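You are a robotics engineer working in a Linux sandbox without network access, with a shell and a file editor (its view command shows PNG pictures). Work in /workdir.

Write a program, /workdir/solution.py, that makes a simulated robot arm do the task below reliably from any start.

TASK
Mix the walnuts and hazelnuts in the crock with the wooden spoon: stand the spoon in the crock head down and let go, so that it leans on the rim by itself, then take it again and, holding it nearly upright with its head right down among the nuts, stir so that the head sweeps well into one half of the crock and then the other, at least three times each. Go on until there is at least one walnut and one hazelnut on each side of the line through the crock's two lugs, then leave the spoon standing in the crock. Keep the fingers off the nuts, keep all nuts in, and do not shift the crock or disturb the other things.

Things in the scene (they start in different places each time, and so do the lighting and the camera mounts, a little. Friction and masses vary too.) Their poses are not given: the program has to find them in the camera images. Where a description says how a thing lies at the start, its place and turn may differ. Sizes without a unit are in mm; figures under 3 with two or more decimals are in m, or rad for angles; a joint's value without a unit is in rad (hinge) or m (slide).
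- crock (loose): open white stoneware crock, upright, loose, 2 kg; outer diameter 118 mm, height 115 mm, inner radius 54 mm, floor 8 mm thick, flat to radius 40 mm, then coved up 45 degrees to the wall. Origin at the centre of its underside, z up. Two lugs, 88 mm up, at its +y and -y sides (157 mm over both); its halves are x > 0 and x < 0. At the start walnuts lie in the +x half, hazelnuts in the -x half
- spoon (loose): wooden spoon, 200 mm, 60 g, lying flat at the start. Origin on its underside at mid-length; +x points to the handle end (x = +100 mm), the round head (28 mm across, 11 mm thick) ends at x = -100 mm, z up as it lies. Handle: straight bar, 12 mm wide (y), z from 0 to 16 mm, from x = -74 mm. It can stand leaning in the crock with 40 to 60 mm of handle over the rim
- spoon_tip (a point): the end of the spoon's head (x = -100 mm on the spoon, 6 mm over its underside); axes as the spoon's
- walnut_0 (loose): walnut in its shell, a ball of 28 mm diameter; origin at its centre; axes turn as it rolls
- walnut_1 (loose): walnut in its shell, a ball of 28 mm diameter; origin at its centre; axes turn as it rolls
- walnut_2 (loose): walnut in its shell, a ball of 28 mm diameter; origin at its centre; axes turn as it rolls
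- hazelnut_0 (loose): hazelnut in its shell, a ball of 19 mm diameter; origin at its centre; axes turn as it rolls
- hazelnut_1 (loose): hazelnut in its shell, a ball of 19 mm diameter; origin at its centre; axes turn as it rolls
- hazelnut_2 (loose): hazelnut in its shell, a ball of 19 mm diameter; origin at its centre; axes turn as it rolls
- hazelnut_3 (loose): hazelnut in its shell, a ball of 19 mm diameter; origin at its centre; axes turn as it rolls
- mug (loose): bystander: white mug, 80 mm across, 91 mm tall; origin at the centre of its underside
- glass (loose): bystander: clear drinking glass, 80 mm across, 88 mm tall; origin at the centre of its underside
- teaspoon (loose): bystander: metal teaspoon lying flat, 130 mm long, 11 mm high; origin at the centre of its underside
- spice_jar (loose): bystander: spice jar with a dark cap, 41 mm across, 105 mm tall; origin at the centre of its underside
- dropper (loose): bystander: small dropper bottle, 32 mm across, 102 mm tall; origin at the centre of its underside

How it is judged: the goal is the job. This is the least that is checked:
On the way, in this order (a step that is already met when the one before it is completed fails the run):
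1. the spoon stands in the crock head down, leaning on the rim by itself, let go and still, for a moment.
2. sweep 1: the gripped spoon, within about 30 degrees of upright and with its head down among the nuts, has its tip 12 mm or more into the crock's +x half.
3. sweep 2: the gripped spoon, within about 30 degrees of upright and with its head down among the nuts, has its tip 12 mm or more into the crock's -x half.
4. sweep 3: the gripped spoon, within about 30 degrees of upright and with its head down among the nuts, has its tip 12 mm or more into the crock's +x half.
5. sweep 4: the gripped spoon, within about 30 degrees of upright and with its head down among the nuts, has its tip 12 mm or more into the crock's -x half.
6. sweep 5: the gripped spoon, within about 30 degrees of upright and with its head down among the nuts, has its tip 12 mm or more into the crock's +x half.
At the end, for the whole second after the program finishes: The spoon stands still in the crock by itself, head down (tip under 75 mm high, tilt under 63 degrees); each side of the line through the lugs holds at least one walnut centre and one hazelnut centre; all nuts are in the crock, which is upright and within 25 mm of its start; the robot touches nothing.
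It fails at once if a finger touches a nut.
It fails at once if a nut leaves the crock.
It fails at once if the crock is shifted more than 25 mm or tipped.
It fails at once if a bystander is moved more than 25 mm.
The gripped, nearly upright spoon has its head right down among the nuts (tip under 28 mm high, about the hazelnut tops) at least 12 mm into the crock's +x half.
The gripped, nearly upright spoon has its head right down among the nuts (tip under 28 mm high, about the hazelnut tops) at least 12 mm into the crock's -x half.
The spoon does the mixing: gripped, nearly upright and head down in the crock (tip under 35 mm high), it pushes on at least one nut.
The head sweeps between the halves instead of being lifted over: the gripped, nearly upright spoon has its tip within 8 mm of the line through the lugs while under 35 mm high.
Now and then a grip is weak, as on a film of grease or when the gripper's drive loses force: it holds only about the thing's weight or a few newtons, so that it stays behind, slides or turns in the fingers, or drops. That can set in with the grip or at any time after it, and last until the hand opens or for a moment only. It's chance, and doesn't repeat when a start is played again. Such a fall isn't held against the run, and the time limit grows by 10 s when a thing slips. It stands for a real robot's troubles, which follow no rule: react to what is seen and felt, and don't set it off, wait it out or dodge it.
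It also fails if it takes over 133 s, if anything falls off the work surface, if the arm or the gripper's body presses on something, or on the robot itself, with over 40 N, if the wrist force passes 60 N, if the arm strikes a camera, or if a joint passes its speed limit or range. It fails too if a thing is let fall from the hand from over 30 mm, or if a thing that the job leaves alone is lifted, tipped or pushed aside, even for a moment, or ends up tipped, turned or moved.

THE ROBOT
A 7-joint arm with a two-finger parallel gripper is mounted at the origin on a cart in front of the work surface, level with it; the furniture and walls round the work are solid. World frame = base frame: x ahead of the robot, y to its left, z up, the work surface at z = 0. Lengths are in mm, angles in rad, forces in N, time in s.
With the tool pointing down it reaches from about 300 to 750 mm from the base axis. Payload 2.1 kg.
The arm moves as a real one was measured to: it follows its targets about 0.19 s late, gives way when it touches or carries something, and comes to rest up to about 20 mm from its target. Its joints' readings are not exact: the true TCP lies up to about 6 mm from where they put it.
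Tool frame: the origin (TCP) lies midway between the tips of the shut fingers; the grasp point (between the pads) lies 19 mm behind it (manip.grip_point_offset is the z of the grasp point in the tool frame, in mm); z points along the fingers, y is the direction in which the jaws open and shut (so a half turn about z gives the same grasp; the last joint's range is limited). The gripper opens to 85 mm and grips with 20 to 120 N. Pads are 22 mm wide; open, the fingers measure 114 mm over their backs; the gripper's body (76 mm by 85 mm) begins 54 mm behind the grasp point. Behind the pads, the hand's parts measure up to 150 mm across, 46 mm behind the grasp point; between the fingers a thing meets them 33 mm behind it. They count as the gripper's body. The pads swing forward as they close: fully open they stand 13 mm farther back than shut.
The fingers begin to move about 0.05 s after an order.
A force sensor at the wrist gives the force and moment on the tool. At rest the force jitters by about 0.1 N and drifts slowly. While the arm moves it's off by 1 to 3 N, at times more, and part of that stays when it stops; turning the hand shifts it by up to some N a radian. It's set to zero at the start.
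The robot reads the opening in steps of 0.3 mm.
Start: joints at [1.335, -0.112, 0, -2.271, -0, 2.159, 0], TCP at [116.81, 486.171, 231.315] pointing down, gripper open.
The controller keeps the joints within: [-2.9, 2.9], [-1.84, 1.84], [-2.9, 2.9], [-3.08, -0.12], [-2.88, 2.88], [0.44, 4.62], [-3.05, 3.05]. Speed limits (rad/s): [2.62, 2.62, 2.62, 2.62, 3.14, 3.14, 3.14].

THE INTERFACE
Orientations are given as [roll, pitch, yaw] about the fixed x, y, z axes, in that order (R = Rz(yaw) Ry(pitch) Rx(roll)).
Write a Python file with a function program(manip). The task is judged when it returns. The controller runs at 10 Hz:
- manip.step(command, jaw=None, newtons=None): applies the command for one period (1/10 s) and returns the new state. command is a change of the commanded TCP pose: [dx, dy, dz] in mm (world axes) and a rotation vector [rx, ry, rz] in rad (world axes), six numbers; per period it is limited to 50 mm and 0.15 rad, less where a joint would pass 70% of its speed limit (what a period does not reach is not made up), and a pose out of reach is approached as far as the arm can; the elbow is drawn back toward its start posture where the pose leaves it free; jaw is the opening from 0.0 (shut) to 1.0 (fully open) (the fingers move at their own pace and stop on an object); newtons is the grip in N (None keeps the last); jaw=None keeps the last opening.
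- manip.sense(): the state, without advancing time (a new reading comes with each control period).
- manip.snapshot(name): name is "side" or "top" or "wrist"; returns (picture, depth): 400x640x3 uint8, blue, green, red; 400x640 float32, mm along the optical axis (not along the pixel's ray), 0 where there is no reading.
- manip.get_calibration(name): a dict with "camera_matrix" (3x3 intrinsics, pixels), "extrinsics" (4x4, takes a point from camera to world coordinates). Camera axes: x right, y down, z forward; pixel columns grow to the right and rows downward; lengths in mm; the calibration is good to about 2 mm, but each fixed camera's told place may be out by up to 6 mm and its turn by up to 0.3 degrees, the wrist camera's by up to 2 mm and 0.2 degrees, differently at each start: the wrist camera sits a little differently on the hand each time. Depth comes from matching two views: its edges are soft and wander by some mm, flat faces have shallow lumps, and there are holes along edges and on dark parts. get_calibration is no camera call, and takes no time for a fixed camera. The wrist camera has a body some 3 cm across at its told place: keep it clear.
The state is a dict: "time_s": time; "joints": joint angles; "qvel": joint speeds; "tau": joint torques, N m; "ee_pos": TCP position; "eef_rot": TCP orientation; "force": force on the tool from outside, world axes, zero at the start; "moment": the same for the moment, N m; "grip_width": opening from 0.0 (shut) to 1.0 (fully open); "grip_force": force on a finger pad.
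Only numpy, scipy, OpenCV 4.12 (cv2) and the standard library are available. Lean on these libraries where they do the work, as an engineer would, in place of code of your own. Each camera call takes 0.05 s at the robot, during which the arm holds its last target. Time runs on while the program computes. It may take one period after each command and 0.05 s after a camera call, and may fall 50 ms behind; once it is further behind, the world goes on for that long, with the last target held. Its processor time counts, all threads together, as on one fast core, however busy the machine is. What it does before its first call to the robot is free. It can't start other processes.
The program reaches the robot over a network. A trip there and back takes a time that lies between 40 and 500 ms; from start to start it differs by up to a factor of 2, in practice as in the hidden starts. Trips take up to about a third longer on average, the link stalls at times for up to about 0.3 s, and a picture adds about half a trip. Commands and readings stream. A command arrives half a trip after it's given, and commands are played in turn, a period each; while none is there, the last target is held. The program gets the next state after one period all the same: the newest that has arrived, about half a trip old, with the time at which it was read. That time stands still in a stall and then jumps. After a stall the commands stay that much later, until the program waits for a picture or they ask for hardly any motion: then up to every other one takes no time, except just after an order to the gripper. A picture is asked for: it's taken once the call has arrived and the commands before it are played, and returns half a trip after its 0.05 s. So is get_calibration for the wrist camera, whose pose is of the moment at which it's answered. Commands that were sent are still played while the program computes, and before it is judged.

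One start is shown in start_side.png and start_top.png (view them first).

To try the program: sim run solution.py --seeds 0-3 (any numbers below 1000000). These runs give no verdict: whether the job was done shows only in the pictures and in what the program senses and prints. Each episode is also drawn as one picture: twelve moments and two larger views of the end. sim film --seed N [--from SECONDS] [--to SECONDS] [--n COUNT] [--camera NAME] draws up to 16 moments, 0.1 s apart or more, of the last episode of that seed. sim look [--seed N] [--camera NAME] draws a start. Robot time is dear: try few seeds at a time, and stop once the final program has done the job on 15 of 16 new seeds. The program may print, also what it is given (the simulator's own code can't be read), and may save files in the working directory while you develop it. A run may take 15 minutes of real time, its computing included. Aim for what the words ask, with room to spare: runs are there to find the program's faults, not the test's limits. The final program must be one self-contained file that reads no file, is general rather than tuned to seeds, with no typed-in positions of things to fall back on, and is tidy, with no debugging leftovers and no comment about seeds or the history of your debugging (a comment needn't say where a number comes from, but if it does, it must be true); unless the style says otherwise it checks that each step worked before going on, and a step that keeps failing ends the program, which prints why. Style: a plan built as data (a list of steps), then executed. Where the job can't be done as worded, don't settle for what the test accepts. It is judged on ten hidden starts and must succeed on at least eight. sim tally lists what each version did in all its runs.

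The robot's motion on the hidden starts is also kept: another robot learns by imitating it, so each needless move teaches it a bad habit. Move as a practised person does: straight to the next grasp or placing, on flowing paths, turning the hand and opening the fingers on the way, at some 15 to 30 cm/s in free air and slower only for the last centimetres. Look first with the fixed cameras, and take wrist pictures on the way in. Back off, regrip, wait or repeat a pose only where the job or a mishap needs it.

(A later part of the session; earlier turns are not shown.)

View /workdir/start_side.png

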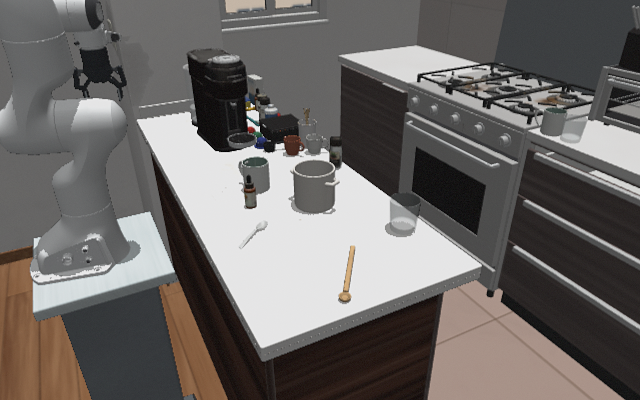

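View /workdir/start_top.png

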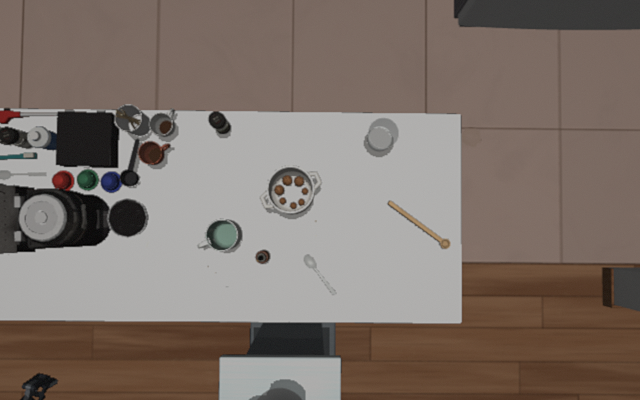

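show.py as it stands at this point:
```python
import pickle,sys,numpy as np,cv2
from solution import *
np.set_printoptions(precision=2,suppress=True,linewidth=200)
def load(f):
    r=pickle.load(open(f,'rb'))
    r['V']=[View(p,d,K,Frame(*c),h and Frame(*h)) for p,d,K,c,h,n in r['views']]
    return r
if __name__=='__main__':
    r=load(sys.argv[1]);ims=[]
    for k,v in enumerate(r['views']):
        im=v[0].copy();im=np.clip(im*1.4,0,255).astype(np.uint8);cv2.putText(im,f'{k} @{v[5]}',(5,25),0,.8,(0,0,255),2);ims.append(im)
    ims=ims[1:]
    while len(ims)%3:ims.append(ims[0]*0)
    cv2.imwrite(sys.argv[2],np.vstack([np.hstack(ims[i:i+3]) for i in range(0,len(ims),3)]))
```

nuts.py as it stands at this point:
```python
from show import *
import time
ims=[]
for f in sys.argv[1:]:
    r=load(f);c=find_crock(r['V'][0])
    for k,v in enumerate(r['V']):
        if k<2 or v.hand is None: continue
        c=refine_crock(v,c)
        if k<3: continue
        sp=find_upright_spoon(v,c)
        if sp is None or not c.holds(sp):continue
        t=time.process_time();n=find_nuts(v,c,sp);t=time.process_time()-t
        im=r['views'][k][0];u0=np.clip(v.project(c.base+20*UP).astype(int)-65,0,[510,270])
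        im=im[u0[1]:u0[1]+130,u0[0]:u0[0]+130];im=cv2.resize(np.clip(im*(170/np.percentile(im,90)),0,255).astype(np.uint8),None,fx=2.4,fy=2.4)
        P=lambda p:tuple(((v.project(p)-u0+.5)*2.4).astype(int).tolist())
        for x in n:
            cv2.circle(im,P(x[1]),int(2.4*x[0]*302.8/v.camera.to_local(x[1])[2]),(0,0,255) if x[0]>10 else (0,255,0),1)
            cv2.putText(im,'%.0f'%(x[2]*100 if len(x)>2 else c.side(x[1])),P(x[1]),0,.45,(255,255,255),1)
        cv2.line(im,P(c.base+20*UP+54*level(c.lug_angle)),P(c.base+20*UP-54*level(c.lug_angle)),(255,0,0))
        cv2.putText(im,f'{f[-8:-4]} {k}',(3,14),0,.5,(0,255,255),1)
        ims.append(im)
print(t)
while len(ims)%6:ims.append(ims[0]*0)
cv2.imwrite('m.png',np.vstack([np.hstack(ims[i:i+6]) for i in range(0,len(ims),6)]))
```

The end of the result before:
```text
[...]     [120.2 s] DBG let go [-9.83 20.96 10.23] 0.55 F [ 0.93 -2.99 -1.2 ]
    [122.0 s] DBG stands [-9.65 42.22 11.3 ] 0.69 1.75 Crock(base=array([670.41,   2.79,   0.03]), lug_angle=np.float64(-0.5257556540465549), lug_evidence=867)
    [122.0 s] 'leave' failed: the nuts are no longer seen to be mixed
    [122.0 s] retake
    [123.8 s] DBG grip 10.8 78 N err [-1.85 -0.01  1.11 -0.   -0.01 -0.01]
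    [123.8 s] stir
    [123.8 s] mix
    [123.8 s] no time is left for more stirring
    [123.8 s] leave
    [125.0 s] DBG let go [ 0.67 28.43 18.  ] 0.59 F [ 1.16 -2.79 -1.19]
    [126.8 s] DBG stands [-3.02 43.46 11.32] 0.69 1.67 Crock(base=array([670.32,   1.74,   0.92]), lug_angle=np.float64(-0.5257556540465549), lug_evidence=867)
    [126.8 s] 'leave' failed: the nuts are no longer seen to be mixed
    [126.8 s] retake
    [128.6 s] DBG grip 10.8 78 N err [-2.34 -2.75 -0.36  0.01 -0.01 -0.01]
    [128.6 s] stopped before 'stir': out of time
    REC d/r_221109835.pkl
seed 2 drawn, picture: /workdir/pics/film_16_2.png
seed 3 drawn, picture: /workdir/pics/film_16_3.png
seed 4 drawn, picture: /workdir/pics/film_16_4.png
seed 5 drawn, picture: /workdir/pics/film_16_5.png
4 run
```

```bash
cd /workdir; sed -i 's/if k<3: continue/if k<3 or k>8: continue/; s/if k<2 or v.hand is None: continue/if k<2 or k>8 or v.hand is None: continue/' nuts.py; python3 nuts.py d/r_221075989.pkl d/r_221111033.pkl d/r_221109835.pkl d/r_220925879.pkl
cat > trk.py <<'E'
from show import *
# tip track relative to crock between views k-1 and k
r=load(sys.argv[1]);c=find_crock(r['V'][0]);ks=list(map(int,sys.argv[2:]))
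for k,v in enumerate(r['V'][:max(ks)+1]):
    if k<2 or v.hand is None:continue
    c=refine_crock(v,c)
    if k in ks:
        h=find_upright_spoon(v,c).mapped(v.hand.to_local);a,b=r['views'][k-1][5],r['views'][k][5];print('view',k,c.base)
        for i in range(a,b+1):
            s=r['steps'][i][2]
            if s['grip_force']<1:continue
            t=Frame.of_state(s).to_world(h.tip)-c.base;u=level(np.arctan2(t[1],t[0]));F=s['force']-r['steps'][b+1][2]['force']
            print(i,'r %.0f a %4.0f z %.0f  Fr %.1f Ft %.1f Fz %.1f'%(np.hypot(*t[:2]),np.degrees(near_angle(np.arctan2(t[1],t[0])-r['steps'][i][3][3],0)),t[2],F@u,F@np.cross(UP,u),F[2]))
E
python3 trk.py d/r_221075989.pkl 4
```

View /workdir/m.png

```text
0.032470153000000224
view 4 [ 589.92 -108.09    1.83]
151 r 30 a    4 z 10  Fr 0.1 Ft 0.0 Fz 0.8
152 r 30 a    4 z 11  Fr 0.1 Ft -0.2 Fz 0.1
153 r 30 a    4 z 11  Fr -0.1 Ft -0.0 Fz -0.2
154 r 30 a    3 z 11  Fr 0.2 Ft -0.0 Fz 0.1
155 r 30 a    3 z 11  Fr -0.2 Ft -0.3 Fz 0.2
156 r 31 a    3 z 11  Fr 0.1 Ft 0.1 Fz 0.0
157 r 31 a    4 z 11  Fr 0.1 Ft 0.2 Fz -0.0
158 r 31 a    4 z 11  Fr -0.0 Ft -0.1 Fz 0.2
159 r 30 a    4 z 11  Fr 0.2 Ft 0.3 Fz -0.0
160 r 27 a    2 z 11  Fr 1.1 Ft -1.1 Fz 0.1
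161 r 22 a    4 z 10  Fr 1.1 Ft -0.7 Fz 0.1
162 r 14 a   14 z 10  Fr -0.7 Ft 0.0 Fz 2.2
163 r 5 a   68 z 11  Fr -1.1 Ft 1.6 Fz 0.9
164 r 8 a  130 z 16  Fr -0.3 Ft -1.6 Fz 1.6
165 r 8 a  121 z 20  Fr -1.0 Ft -2.6 Fz 1.4
166 r 11 a  137 z 21  Fr -0.9 Ft -0.5 Fz 0.3
167 r 16 a  155 z 19  Fr -2.8 Ft -2.1 Fz 2.9
168 r 16 a  175 z 20  Fr -4.0 Ft -1.4 Fz 2.9
169 r 16 a -150 z 19  Fr -0.4 Ft -0.1 Fz 0.6
170 r 17 a -126 z 18  Fr -2.9 Ft -0.4 Fz 3.6
171 r 19 a -100 z 17  Fr -2.0 Ft 0.4 Fz 1.4
172 r 25 a  -80 z 16  Fr -0.7 Ft 0.3 Fz 0.2
173 r 31 a  -68 z 16  Fr 0.1 Ft -0.1 Fz -0.0
174 r 38 a  -59 z 16  Fr 0.6 Ft -0.5 Fz 0.7
175 r 43 a  -53 z 16  Fr 0.3 Ft 0.3 Fz 0.4
176 r 46 a  -47 z 15  Fr 0.7 Ft -0.3 Fz 0.4
177 r 46 a  -41 z 13  Fr -0.0 Ft -1.1 Fz 0.3
178 r 43 a  -35 z 12  Fr 0.2 Ft -0.9 Fz -0.3
179 r 38 a  -24 z 12  Fr 0.5 Ft 0.0 Fz 0.4
180 r 31 a  -10 z 13  Fr 0.1 Ft -0.1 Fz 0.2
181 r 27 a    9 z 14  Fr 0.4 Ft -0.3 Fz 0.6
182 r 22 a   24 z 15  Fr -0.9 Ft -3.1 Fz 1.0
183 r 17 a   35 z 16  Fr -1.9 Ft -3.1 Fz 0.7
184 r 12 a   69 z 17  Fr -2.8 Ft -2.0 Fz 0.9
185 r 13 a   98 z 17  Fr -3.7 Ft -3.1 Fz 0.0
186 r 14 a  104 z 16  Fr -3.7 Ft -2.9 Fz 0.7
187 r 17 a  109 z 14  Fr -2.4 Ft -4.1 Fz 1.1
188 r 17 a  121 z 13  Fr -3.1 Ft -4.2 Fz 1.2
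189 r 15 a  140 z 13  Fr -3.4 Ft -2.2 Fz 1.0
190 r 14 a  174 z 13  Fr -2.2 Ft -0.2 Fz 1.0
191 r 19 a -157 z 13  Fr -0.6 Ft -0.2 Fz 0.5
192 r 24 a -141 z 12  Fr 0.1 Ft -0.6 Fz 0.5
193 r 28 a -124 z 12  Fr 0.1 Ft -1.3 Fz 0.5
194 r 31 a -107 z 11  Fr 0.5 Ft -0.4 Fz 1.0
195 r 34 a  -91 z 10  Fr 1.0 Ft -0.3 Fz 0.5
196 r 37 a  -79 z 10  Fr -3.5 Ft -0.0 Fz 3.4
197 r 39 a  -70 z 11  Fr -1.7 Ft -0.3 Fz 2.5
198 r 39 a  -60 z 12  Fr -1.0 Ft -1.0 Fz 1.8
199 r 39 a  -50 z 13  Fr 0.0 Ft -0.6 Fz 0.5
200 r 40 a  -39 z 12  Fr 0.8 Ft -0.1 Fz 0.1
201 r 38 a  -27 z 12  Fr 0.5 Ft -0.5 Fz 0.2
202 r 36 a  -16 z 12  Fr 0.8 Ft 0.1 Fz -0.0
203 r 31 a    0 z 12  Fr 0.8 Ft -0.8 Fz 0.7
204 r 28 a   18 z 13  Fr 1.2 Ft -0.5 Fz 0.7
205 r 27 a   43 z 13  Fr 0.4 Ft -1.5 Fz 0.8
206 r 28 a   66 z 13  Fr 0.8 Ft -0.7 Fz 0.7
207 r 31 a   86 z 12  Fr 0.4 Ft -0.3 Fz -0.0
208 r 34 a  101 z 11  Fr -0.4 Ft 0.1 Fz 0.3
209 r 36 a  113 z 12  Fr -0.9 Ft -2.3 Fz 1.1
210 r 33 a  123 z 12  Fr -1.4 Ft -2.0 Fz 1.0
211 r 29 a  139 z 12  Fr -0.9 Ft -0.9 Fz 0.8
212 r 27 a  153 z 12  Fr -2.4 Ft -2.1 Fz 0.9
213 r 24 a  169 z 12  Fr -2.1 Ft -0.9 Fz 0.0
214 r 22 a -167 z 12  Fr -1.2 Ft -2.4 Fz 1.1
215 r 17 a -151 z 10  Fr -2.4 Ft -3.0 Fz 5.4
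216 r 14 a -125 z 10  Fr -3.6 Ft -0.6 Fz 0.1
217 r 16 a  -86 z 10  Fr -0.9 Ft 1.4 Fz -0.3
218 r 24 a  -66 z 11  Fr 0.2 Ft 0.4 Fz 1.0
219 r 31 a  -61 z 12  Fr 0.0 Ft 0.5 Fz 0.6
220 r 36 a  -56 z 12  Fr 0.3 Ft -0.4 Fz 0.4
221 r 38 a  -51 z 12  Fr 0.1 Ft -0.5 Fz 0.7
222 r 39 a  -43 z 12  Fr -0.6 Ft -0.9 Fz 0.0
223 r 38 a  -37 z 12  Fr 0.2 Ft -0.9 Fz 0.4
224 r 35 a  -25 z 12  Fr 0.2 Ft -0.4 Fz 0.1
225 r 33 a  -16 z 13  Fr 0.4 Ft -1.3 Fz -0.2
226 r 28 a    0 z 14  Fr 1.0 Ft -0.4 Fz 0.3
227 r 22 a   15 z 14  Fr -1.4 Ft -2.2 Fz 0.1
228 r 17 a   45 z 15  Fr -1.9 Ft -0.7 Fz 0.1
229 r 18 a   79 z 15  Fr -2.6 Ft -1.0 Fz 2.3
230 r 17 a   93 z 15  Fr -2.8 Ft -0.8 Fz 2.4
231 r 19 a  113 z 16  Fr -2.0 Ft -0.1 Fz 1.6
232 r 21 a  127 z 16  Fr -0.9 Ft -0.7 Fz 1.3
233 r 24 a  131 z 14  Fr -2.5 Ft -3.4 Fz 1.9
234 r 22 a  135 z 13  Fr -3.2 Ft -4.0 Fz 1.0
235 r 20 a  144 z 13  Fr -3.6 Ft -3.6 Fz 1.0
236 r 15 a  175 z 13  Fr -3.1 Ft -1.0 Fz 0.5
237 r 17 a -143 z 13  Fr -1.7 Ft 0.4 Fz 1.5
238 r 23 a -120 z 13  Fr -0.2 Ft 0.0 Fz -0.0
239 r 30 a -106 z 13  Fr 0.5 Ft -0.2 Fz 0.1
240 r 32 a  -91 z 12  Fr 0.3 Ft -0.2 Fz -0.9
241 r 35 a  -78 z 12  Fr 0.7 Ft -0.5 Fz -0.1
242 r 38 a  -68 z 12  Fr 0.4 Ft -0.4 Fz 0.5
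243 r 39 a  -58 z 13  Fr -0.2 Ft -0.4 Fz 0.5
244 r 39 a  -49 z 13  Fr 0.5 Ft -0.6 Fz -0.3
245 r 38 a  -40 z 13  Fr 0.0 Ft 0.3 Fz -0.1
246 r 38 a  -31 z 14  Fr 0.2 Ft -0.3 Fz -0.0
247 r 36 a  -24 z 15  Fr -0.2 Ft -0.1 Fz -0.2
248 r 36 a  -14 z 15  Fr 0.0 Ft -0.2 Fz 0.3
```

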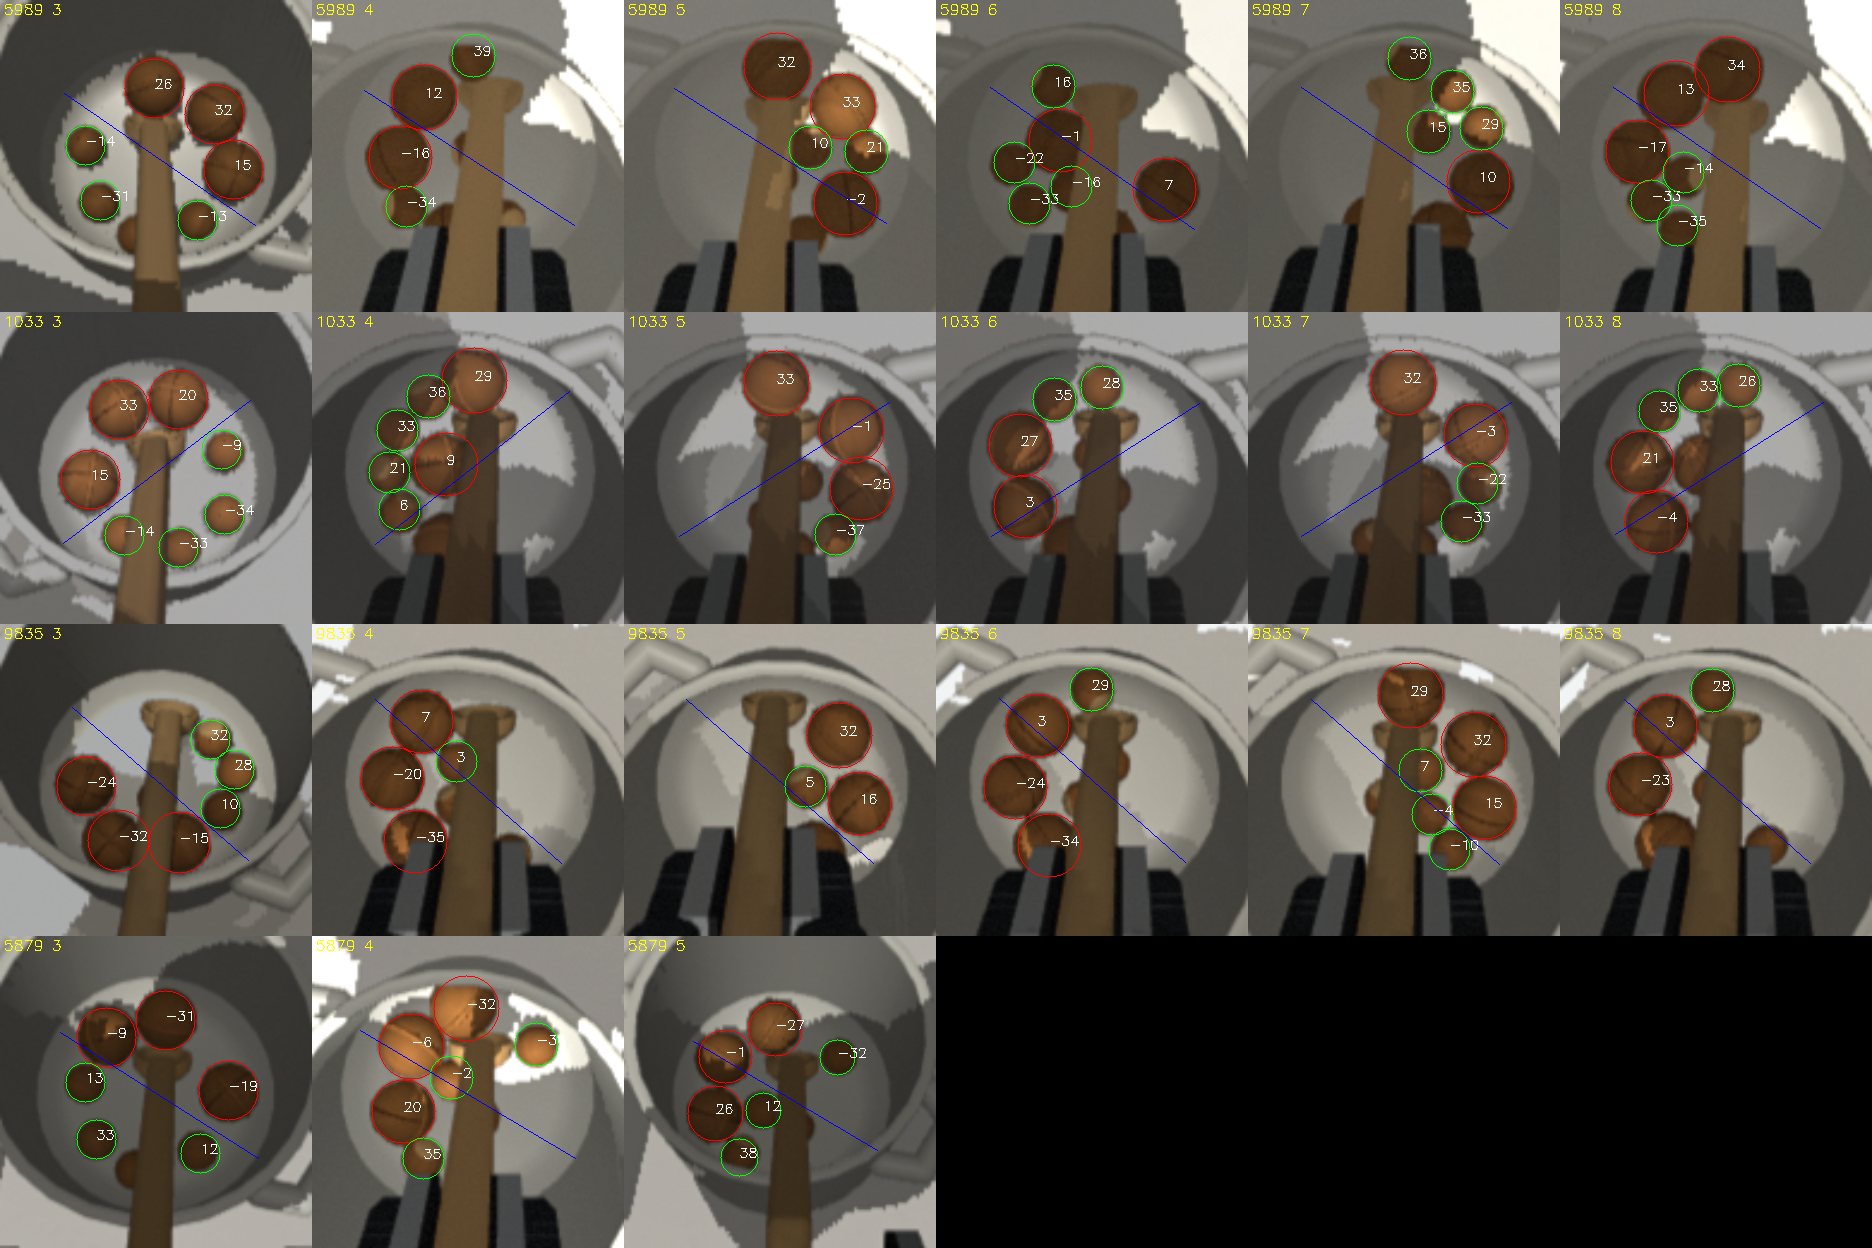

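```bash
cd /workdir; cat > strokes.py <<'E'
from show import *
def strokes(f):
    r=load(f);c=find_crock(r['V'][0]);out=[];prev=None
    for k,v in enumerate(r['V']):
        if v.hand is None or k<2:continue
        c=refine_crock(v,c);sp=find_upright_spoon(v,c)
        if sp is None or not c.holds(sp):prev=None;continue
        nuts=[(a,b-c.base) for a,b in find_nuts(v,c,sp)]
        a,b=r['views'][k-1][5],r['views'][k][5]
        if b+1<len(r['steps']) and r['steps'][b-1][2]['grip_force']>1 and prev:
            h=sp.mapped(v.hand.to_local);T=[];S=[];F=[];F0=r['steps'][b+1][2]['force']
            for i in range(a,b+1):
                s=r['steps'][i][2]
                if s['grip_force']<1:continue
                w=h.mapped(Frame.of_state(s).to_world);T.append(w.tip-c.base);S.append(w.at((115+c.base[2]-w.tip[2])/w.axis[2])-c.base);F.append(s['force'])
            out.append(dict(tip=np.array(T),shaft=np.array(S),F=np.array(F),before=prev[0],after=nuts,shift=c.base-prev[1].base,heading=r['steps'][b-1][3][3],lug=c.lug_angle))
        prev=nuts,c
    return out
if __name__=='__main__':
    al={f:strokes(f) for f in sys.argv[2:]};pickle.dump(al,open(sys.argv[1],'wb'))
E
python3 strokes.py s1.pkl d/r_*; cat > t7.py <<'E'
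import pickle,numpy as np,sys
np.set_printoptions(precision=1,suppress=True,linewidth=200)
al=pickle.load(open(sys.argv[1],'rb'))
for f,S in al.items():
    if not S:continue
    T=np.vstack([s['tip'] for s in S]);H=np.vstack([s['shaft'] for s in S]);F=np.vstack([s['F'] for s in S]);F=F-np.median(F,0)
    a=(np.degrees(np.arctan2(T[:,1],T[:,0])-S[0]['heading'])+15)%360//30
    print(f,len(S))
    for k in range(12):
        m=a==k;u=T[m,:2]/np.linalg.norm(T[m,:2],axis=1)[:,None];fr=(F[m,:2]*u).sum(1)
        if m.any():print('  ',k*30,'n',m.sum(),'r',np.percentile(np.hypot(*T[m,:2].T),[10,50,90]),'shaft',np.percentile(np.hypot(*H[m,:2].T),[50,90]),'Fr',np.percentile(fr,[10,50]),'Fz %.1f'%np.percentile(F[m,2],90))
E
python3 t7.py s1.pkl; which gcc cc clang
```

```text
d/r_220597286.pkl 4
   0 n 20 r [14.2 25.1 44.8] shaft [12.5 41. ] Fr [-1.8 -0.1] Fz 0.2
   30 n 7 r [18.1 21.9 28.2] shaft [13.7 16.7] Fr [-0.2 -0. ] Fz 0.6
   60 n 6 r [16.2 18.  20.3] shaft [16.3 18.2] Fr [-3.   0.5] Fz 0.4
   90 n 5 r [14.2 16.9 18.8] shaft [21.3 22.9] Fr [-3.4 -1.7] Fz 1.9
   120 n 6 r [11.5 17.6 19.7] shaft [24.9 28.9] Fr [-2.4 -0.9] Fz 1.6
   150 n 6 r [12.8 16.4 21.1] shaft [26.7 32.9] Fr [-1.4 -0.3] Fz 1.5
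   180 n 7 r [13.  17.7 29.2] shaft [29.5 41.8] Fr [-1.2  0.4] Fz 0.6
   210 n 5 r [13.9 17.2 23.3] shaft [29.  34.7] Fr [-1.9 -0.3] Fz 0.5
   240 n 5 r [14.3 16.3 21.1] shaft [26.2 30.2] Fr [-3.4 -2.8] Fz 1.9
   270 n 5 r [15.6 18.5 20.9] shaft [23.3 25.7] Fr [-4.7 -3.5] Fz 1.5
   300 n 12 r [21.2 26.8 31.5] shaft [23.8 27.7] Fr [-5.  -2.3] Fz 0.8
   330 n 33 r [16.2 31.4 44.3] shaft [21.3 30.2] Fr [-1.6  0.1] Fz 1.1
d/r_220602379.pkl 4
   0 n 20 r [22.7 23.1 28. ] shaft [12.5 18.3] Fr [-0.9 -0. ] Fz 1.4
   30 n 34 r [24.1 29.6 40.6] shaft [27.5 41.5] Fr [-0.7  0. ] Fz 0.6
   60 n 5 r [17.1 23.1 32.5] shaft [21.  30.6] Fr [-1.4  0.4] Fz 1.9
   90 n 5 r [14.7 21.5 27.3] shaft [24.3 29.7] Fr [-2.5  0.2] Fz 3.0
   120 n 9 r [15.3 21.8 23.7] shaft [29.4 32.3] Fr [-4.8 -2.7] Fz 3.6
   150 n 9 r [11.3 17.8 21.8] shaft [28.8 32.6] Fr [-5.4 -3.6] Fz 3.9
   180 n 9 r [12.7 14.  20.6] shaft [27.4 31.5] Fr [-3.1 -0.3] Fz 1.0
   210 n 7 r [12.5 15.9 21. ] shaft [25.3 31.3] Fr [0.2 0.8] Fz -0.0
   240 n 3 r [12.3 12.6 12.8] shaft [19.8 21.2] Fr [-0.5 -0. ] Fz 0.3
   270 n 2 r [11.4 11.8 12.2] shaft [15.3 15.4] Fr [0.4 0.5] Fz 0.0
   300 n 4 r [11.2 14.3 15.9] shaft [11.3 14.2] Fr [-1.  -0.8] Fz 0.4
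   330 n 8 r [17.8 21.4 26. ] shaft [12.8 16. ] Fr [-1.3 -0.1] Fz 1.1
d/r_220925879.pkl 1
   0 n 17 r [25.7 28.3 32.3] shaft [39.6 42.5] Fr [-1.5 -0.4] Fz 0.4
   30 n 8 r [19.  24.5 28.4] shaft [14.3 15.3] Fr [-1.5 -0.8] Fz 2.5
   60 n 6 r [16.7 20.4 28. ] shaft [26.4 32.1] Fr [-2.1 -1.1] Fz 1.9
   90 n 5 r [13.3 21.7 24. ] shaft [27.4 30.8] Fr [-3.6 -2.7] Fz 4.9
   120 n 11 r [16.3 18.9 27.8] shaft [32.9 38.7] Fr [-3.9 -3.4] Fz 0.8
   150 n 6 r [14.3 19.9 26.6] shaft [35.7 42.5] Fr [-4.5 -3.1] Fz 2.0
   180 n 6 r [14.1 18.5 25.7] shaft [35.7 42.6] Fr [-2.8 -1.7] Fz 1.2
   210 n 5 r [15.  19.7 24.3] shaft [36.9 39.2] Fr [-1.8  0.1] Fz 0.5
   240 n 5 r [17.2 21.3 25.7] shaft [31.8 37.1] Fr [-1.5 -0.4] Fz 0.6
   270 n 5 r [17.4 25.2 31.4] shaft [29.4 34.6] Fr [-2.3  0. ] Fz 0.5
   300 n 11 r [21.4 35.3 41.8] shaft [29.3 33.3] Fr [-3.1 -0.4] Fz 2.4
   330 n 13 r [27.  31.2 41.5] shaft [20.1 28.4] Fr [-2.5 -1.4] Fz 2.4
d/r_221075989.pkl 23
   0 n 199 r [27.3 30.7 38.6] shaft [14.1 36.6] Fr [-2.1 -0.2] Fz 0.3
   30 n 62 r [22.2 31.5 39.1] shaft [19.4 25.1] Fr [-3.1 -0.4] Fz 0.4
   60 n 31 r [20.9 31.4 34.6] shaft [26.2 29.6] Fr [-1.5  0.1] Fz 0.4
   90 n 31 r [17.3 23.7 30.1] shaft [29.4 35. ] Fr [-2.6  0.1] Fz 0.7
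   120 n 62 r [18.8 28.4 32.6] shaft [39.4 44.2] Fr [-2.3 -0.6] Fz 0.8
   150 n 51 r [16.1 26.1 28.6] shaft [43.  44.6] Fr [-1.6 -0.2] Fz 0.7
   180 n 47 r [17.8 25.3 27.9] shaft [44.1 45.9] Fr [-3.1 -0.9] Fz 0.7
   210 n 52 r [17.1 25.3 29. ] shaft [42.1 45.1] Fr [-4.8 -3.5] Fz 1.4
   240 n 38 r [16.7 25.6 28.5] shaft [37.6 40.2] Fr [-3.3  0.1] Fz 1.6
   270 n 44 r [20.9 28.1 35.1] shaft [32.7 37.8] Fr [-1.7 -0. ] Fz 0.7
   300 n 60 r [22.3 33.6 38.6] shaft [29.3 35.4] Fr [-0.4  0.1] Fz 0.6
   330 n 80 r [26.4 30.8 37.7] shaft [17. 25.] Fr [-1.8 -0.1] Fz 0.1
d/r_221109835.pkl 29
   0 n 249 r [28.5 34.9 39.4] shaft [17.6 20.8] Fr [-2.  -0.1] Fz 0.2
   30 n 76 r [22.9 34.8 39.8] shaft [21.  26.7] Fr [-2.3 -0. ] Fz 0.2
   60 n 42 r [20.2 28.9 35.3] shaft [25.3 28.5] Fr [-0.9  0.3] Fz 0.8
   90 n 36 r [20.9 23.7 28.2] shaft [28.2 31.9] Fr [-1.5  0.3] Fz 0.6
   120 n 69 r [20.5 28.8 32.7] shaft [38.5 45.2] Fr [-2.4 -1.1] Fz 0.8
   150 n 60 r [20.9 26.5 29.4] shaft [43.3 44.3] Fr [-2.2 -0.1] Fz 0.7
   180 n 57 r [21.7 25.  26.8] shaft [42.9 44.8] Fr [-2.1 -0.1] Fz 1.0
   210 n 60 r [20.5 28.1 29.7] shaft [44.1 45.8] Fr [-4.4 -2.6] Fz 1.2
   240 n 46 r [18.  25.3 30.7] shaft [38.2 42.3] Fr [-3.6 -1.8] Fz 1.8
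   270 n 40 r [19.8 24.5 29.9] shaft [31.3 35.5] Fr [-2.3  0.1] Fz 0.5
   300 n 71 r [21.8 31.2 36.9] shaft [26.8 33.1] Fr [-0.4  0.2] Fz 0.4
   330 n 106 r [25.4 32.7 35.5] shaft [19.2 24.9] Fr [-0.7  0. ] Fz 0.3
d/r_221111033.pkl 27
   0 n 240 r [24.3 26.6 28.1] shaft [10.6 12.3] Fr [-1.7 -0.5] Fz 0.2
   30 n 57 r [19.6 28.3 30. ] shaft [15.4 19.8] Fr [-3.1 -2.1] Fz 0.4
   60 n 32 r [20.1 25.8 28.9] shaft [22.5 24.6] Fr [0.1 0.6] Fz 0.4
   90 n 38 r [21.  23.7 27.5] shaft [30.4 34.9] Fr [-0.6  0.1] Fz 0.4
   120 n 71 r [21.5 31.8 34.7] shaft [44.  45.4] Fr [-1.6 -0.4] Fz 0.5
   150 n 54 r [21.6 27.  29.5] shaft [43.  44.5] Fr [-1.6 -0. ] Fz 1.3
   180 n 62 r [24.1 27.5 28.4] shaft [44.9 46.2] Fr [-2.5 -0.5] Fz 0.8
   210 n 68 r [21.2 29.2 30.1] shaft [44.4 46.7] Fr [-5.3 -3.3] Fz 1.3
   240 n 47 r [19.3 24.3 30.5] shaft [35.3 41.8] Fr [-2.   0.3] Fz 1.3
   270 n 55 r [19.9 25.9 31.8] shaft [32.  35.6] Fr [-0.7  0.2] Fz 0.5
   300 n 72 r [23.  30.2 35.3] shaft [26.  32.3] Fr [-0.3  0.1] Fz 0.3
   330 n 78 r [26.4 28.8 30.8] shaft [15.  20.5] Fr [-0.2  0.3] Fz 0.2
which: no gcc in (/usr/local/sbin:/usr/local/bin:/usr/sbin:/usr/bin:/sbin:/bin)
which: no cc in (/usr/local/sbin:/usr/local/bin:/usr/sbin:/usr/bin:/sbin:/bin)
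which: no clang in (/usr/local/sbin:/usr/local/bin:/usr/sbin:/usr/bin:/sbin:/bin)
```

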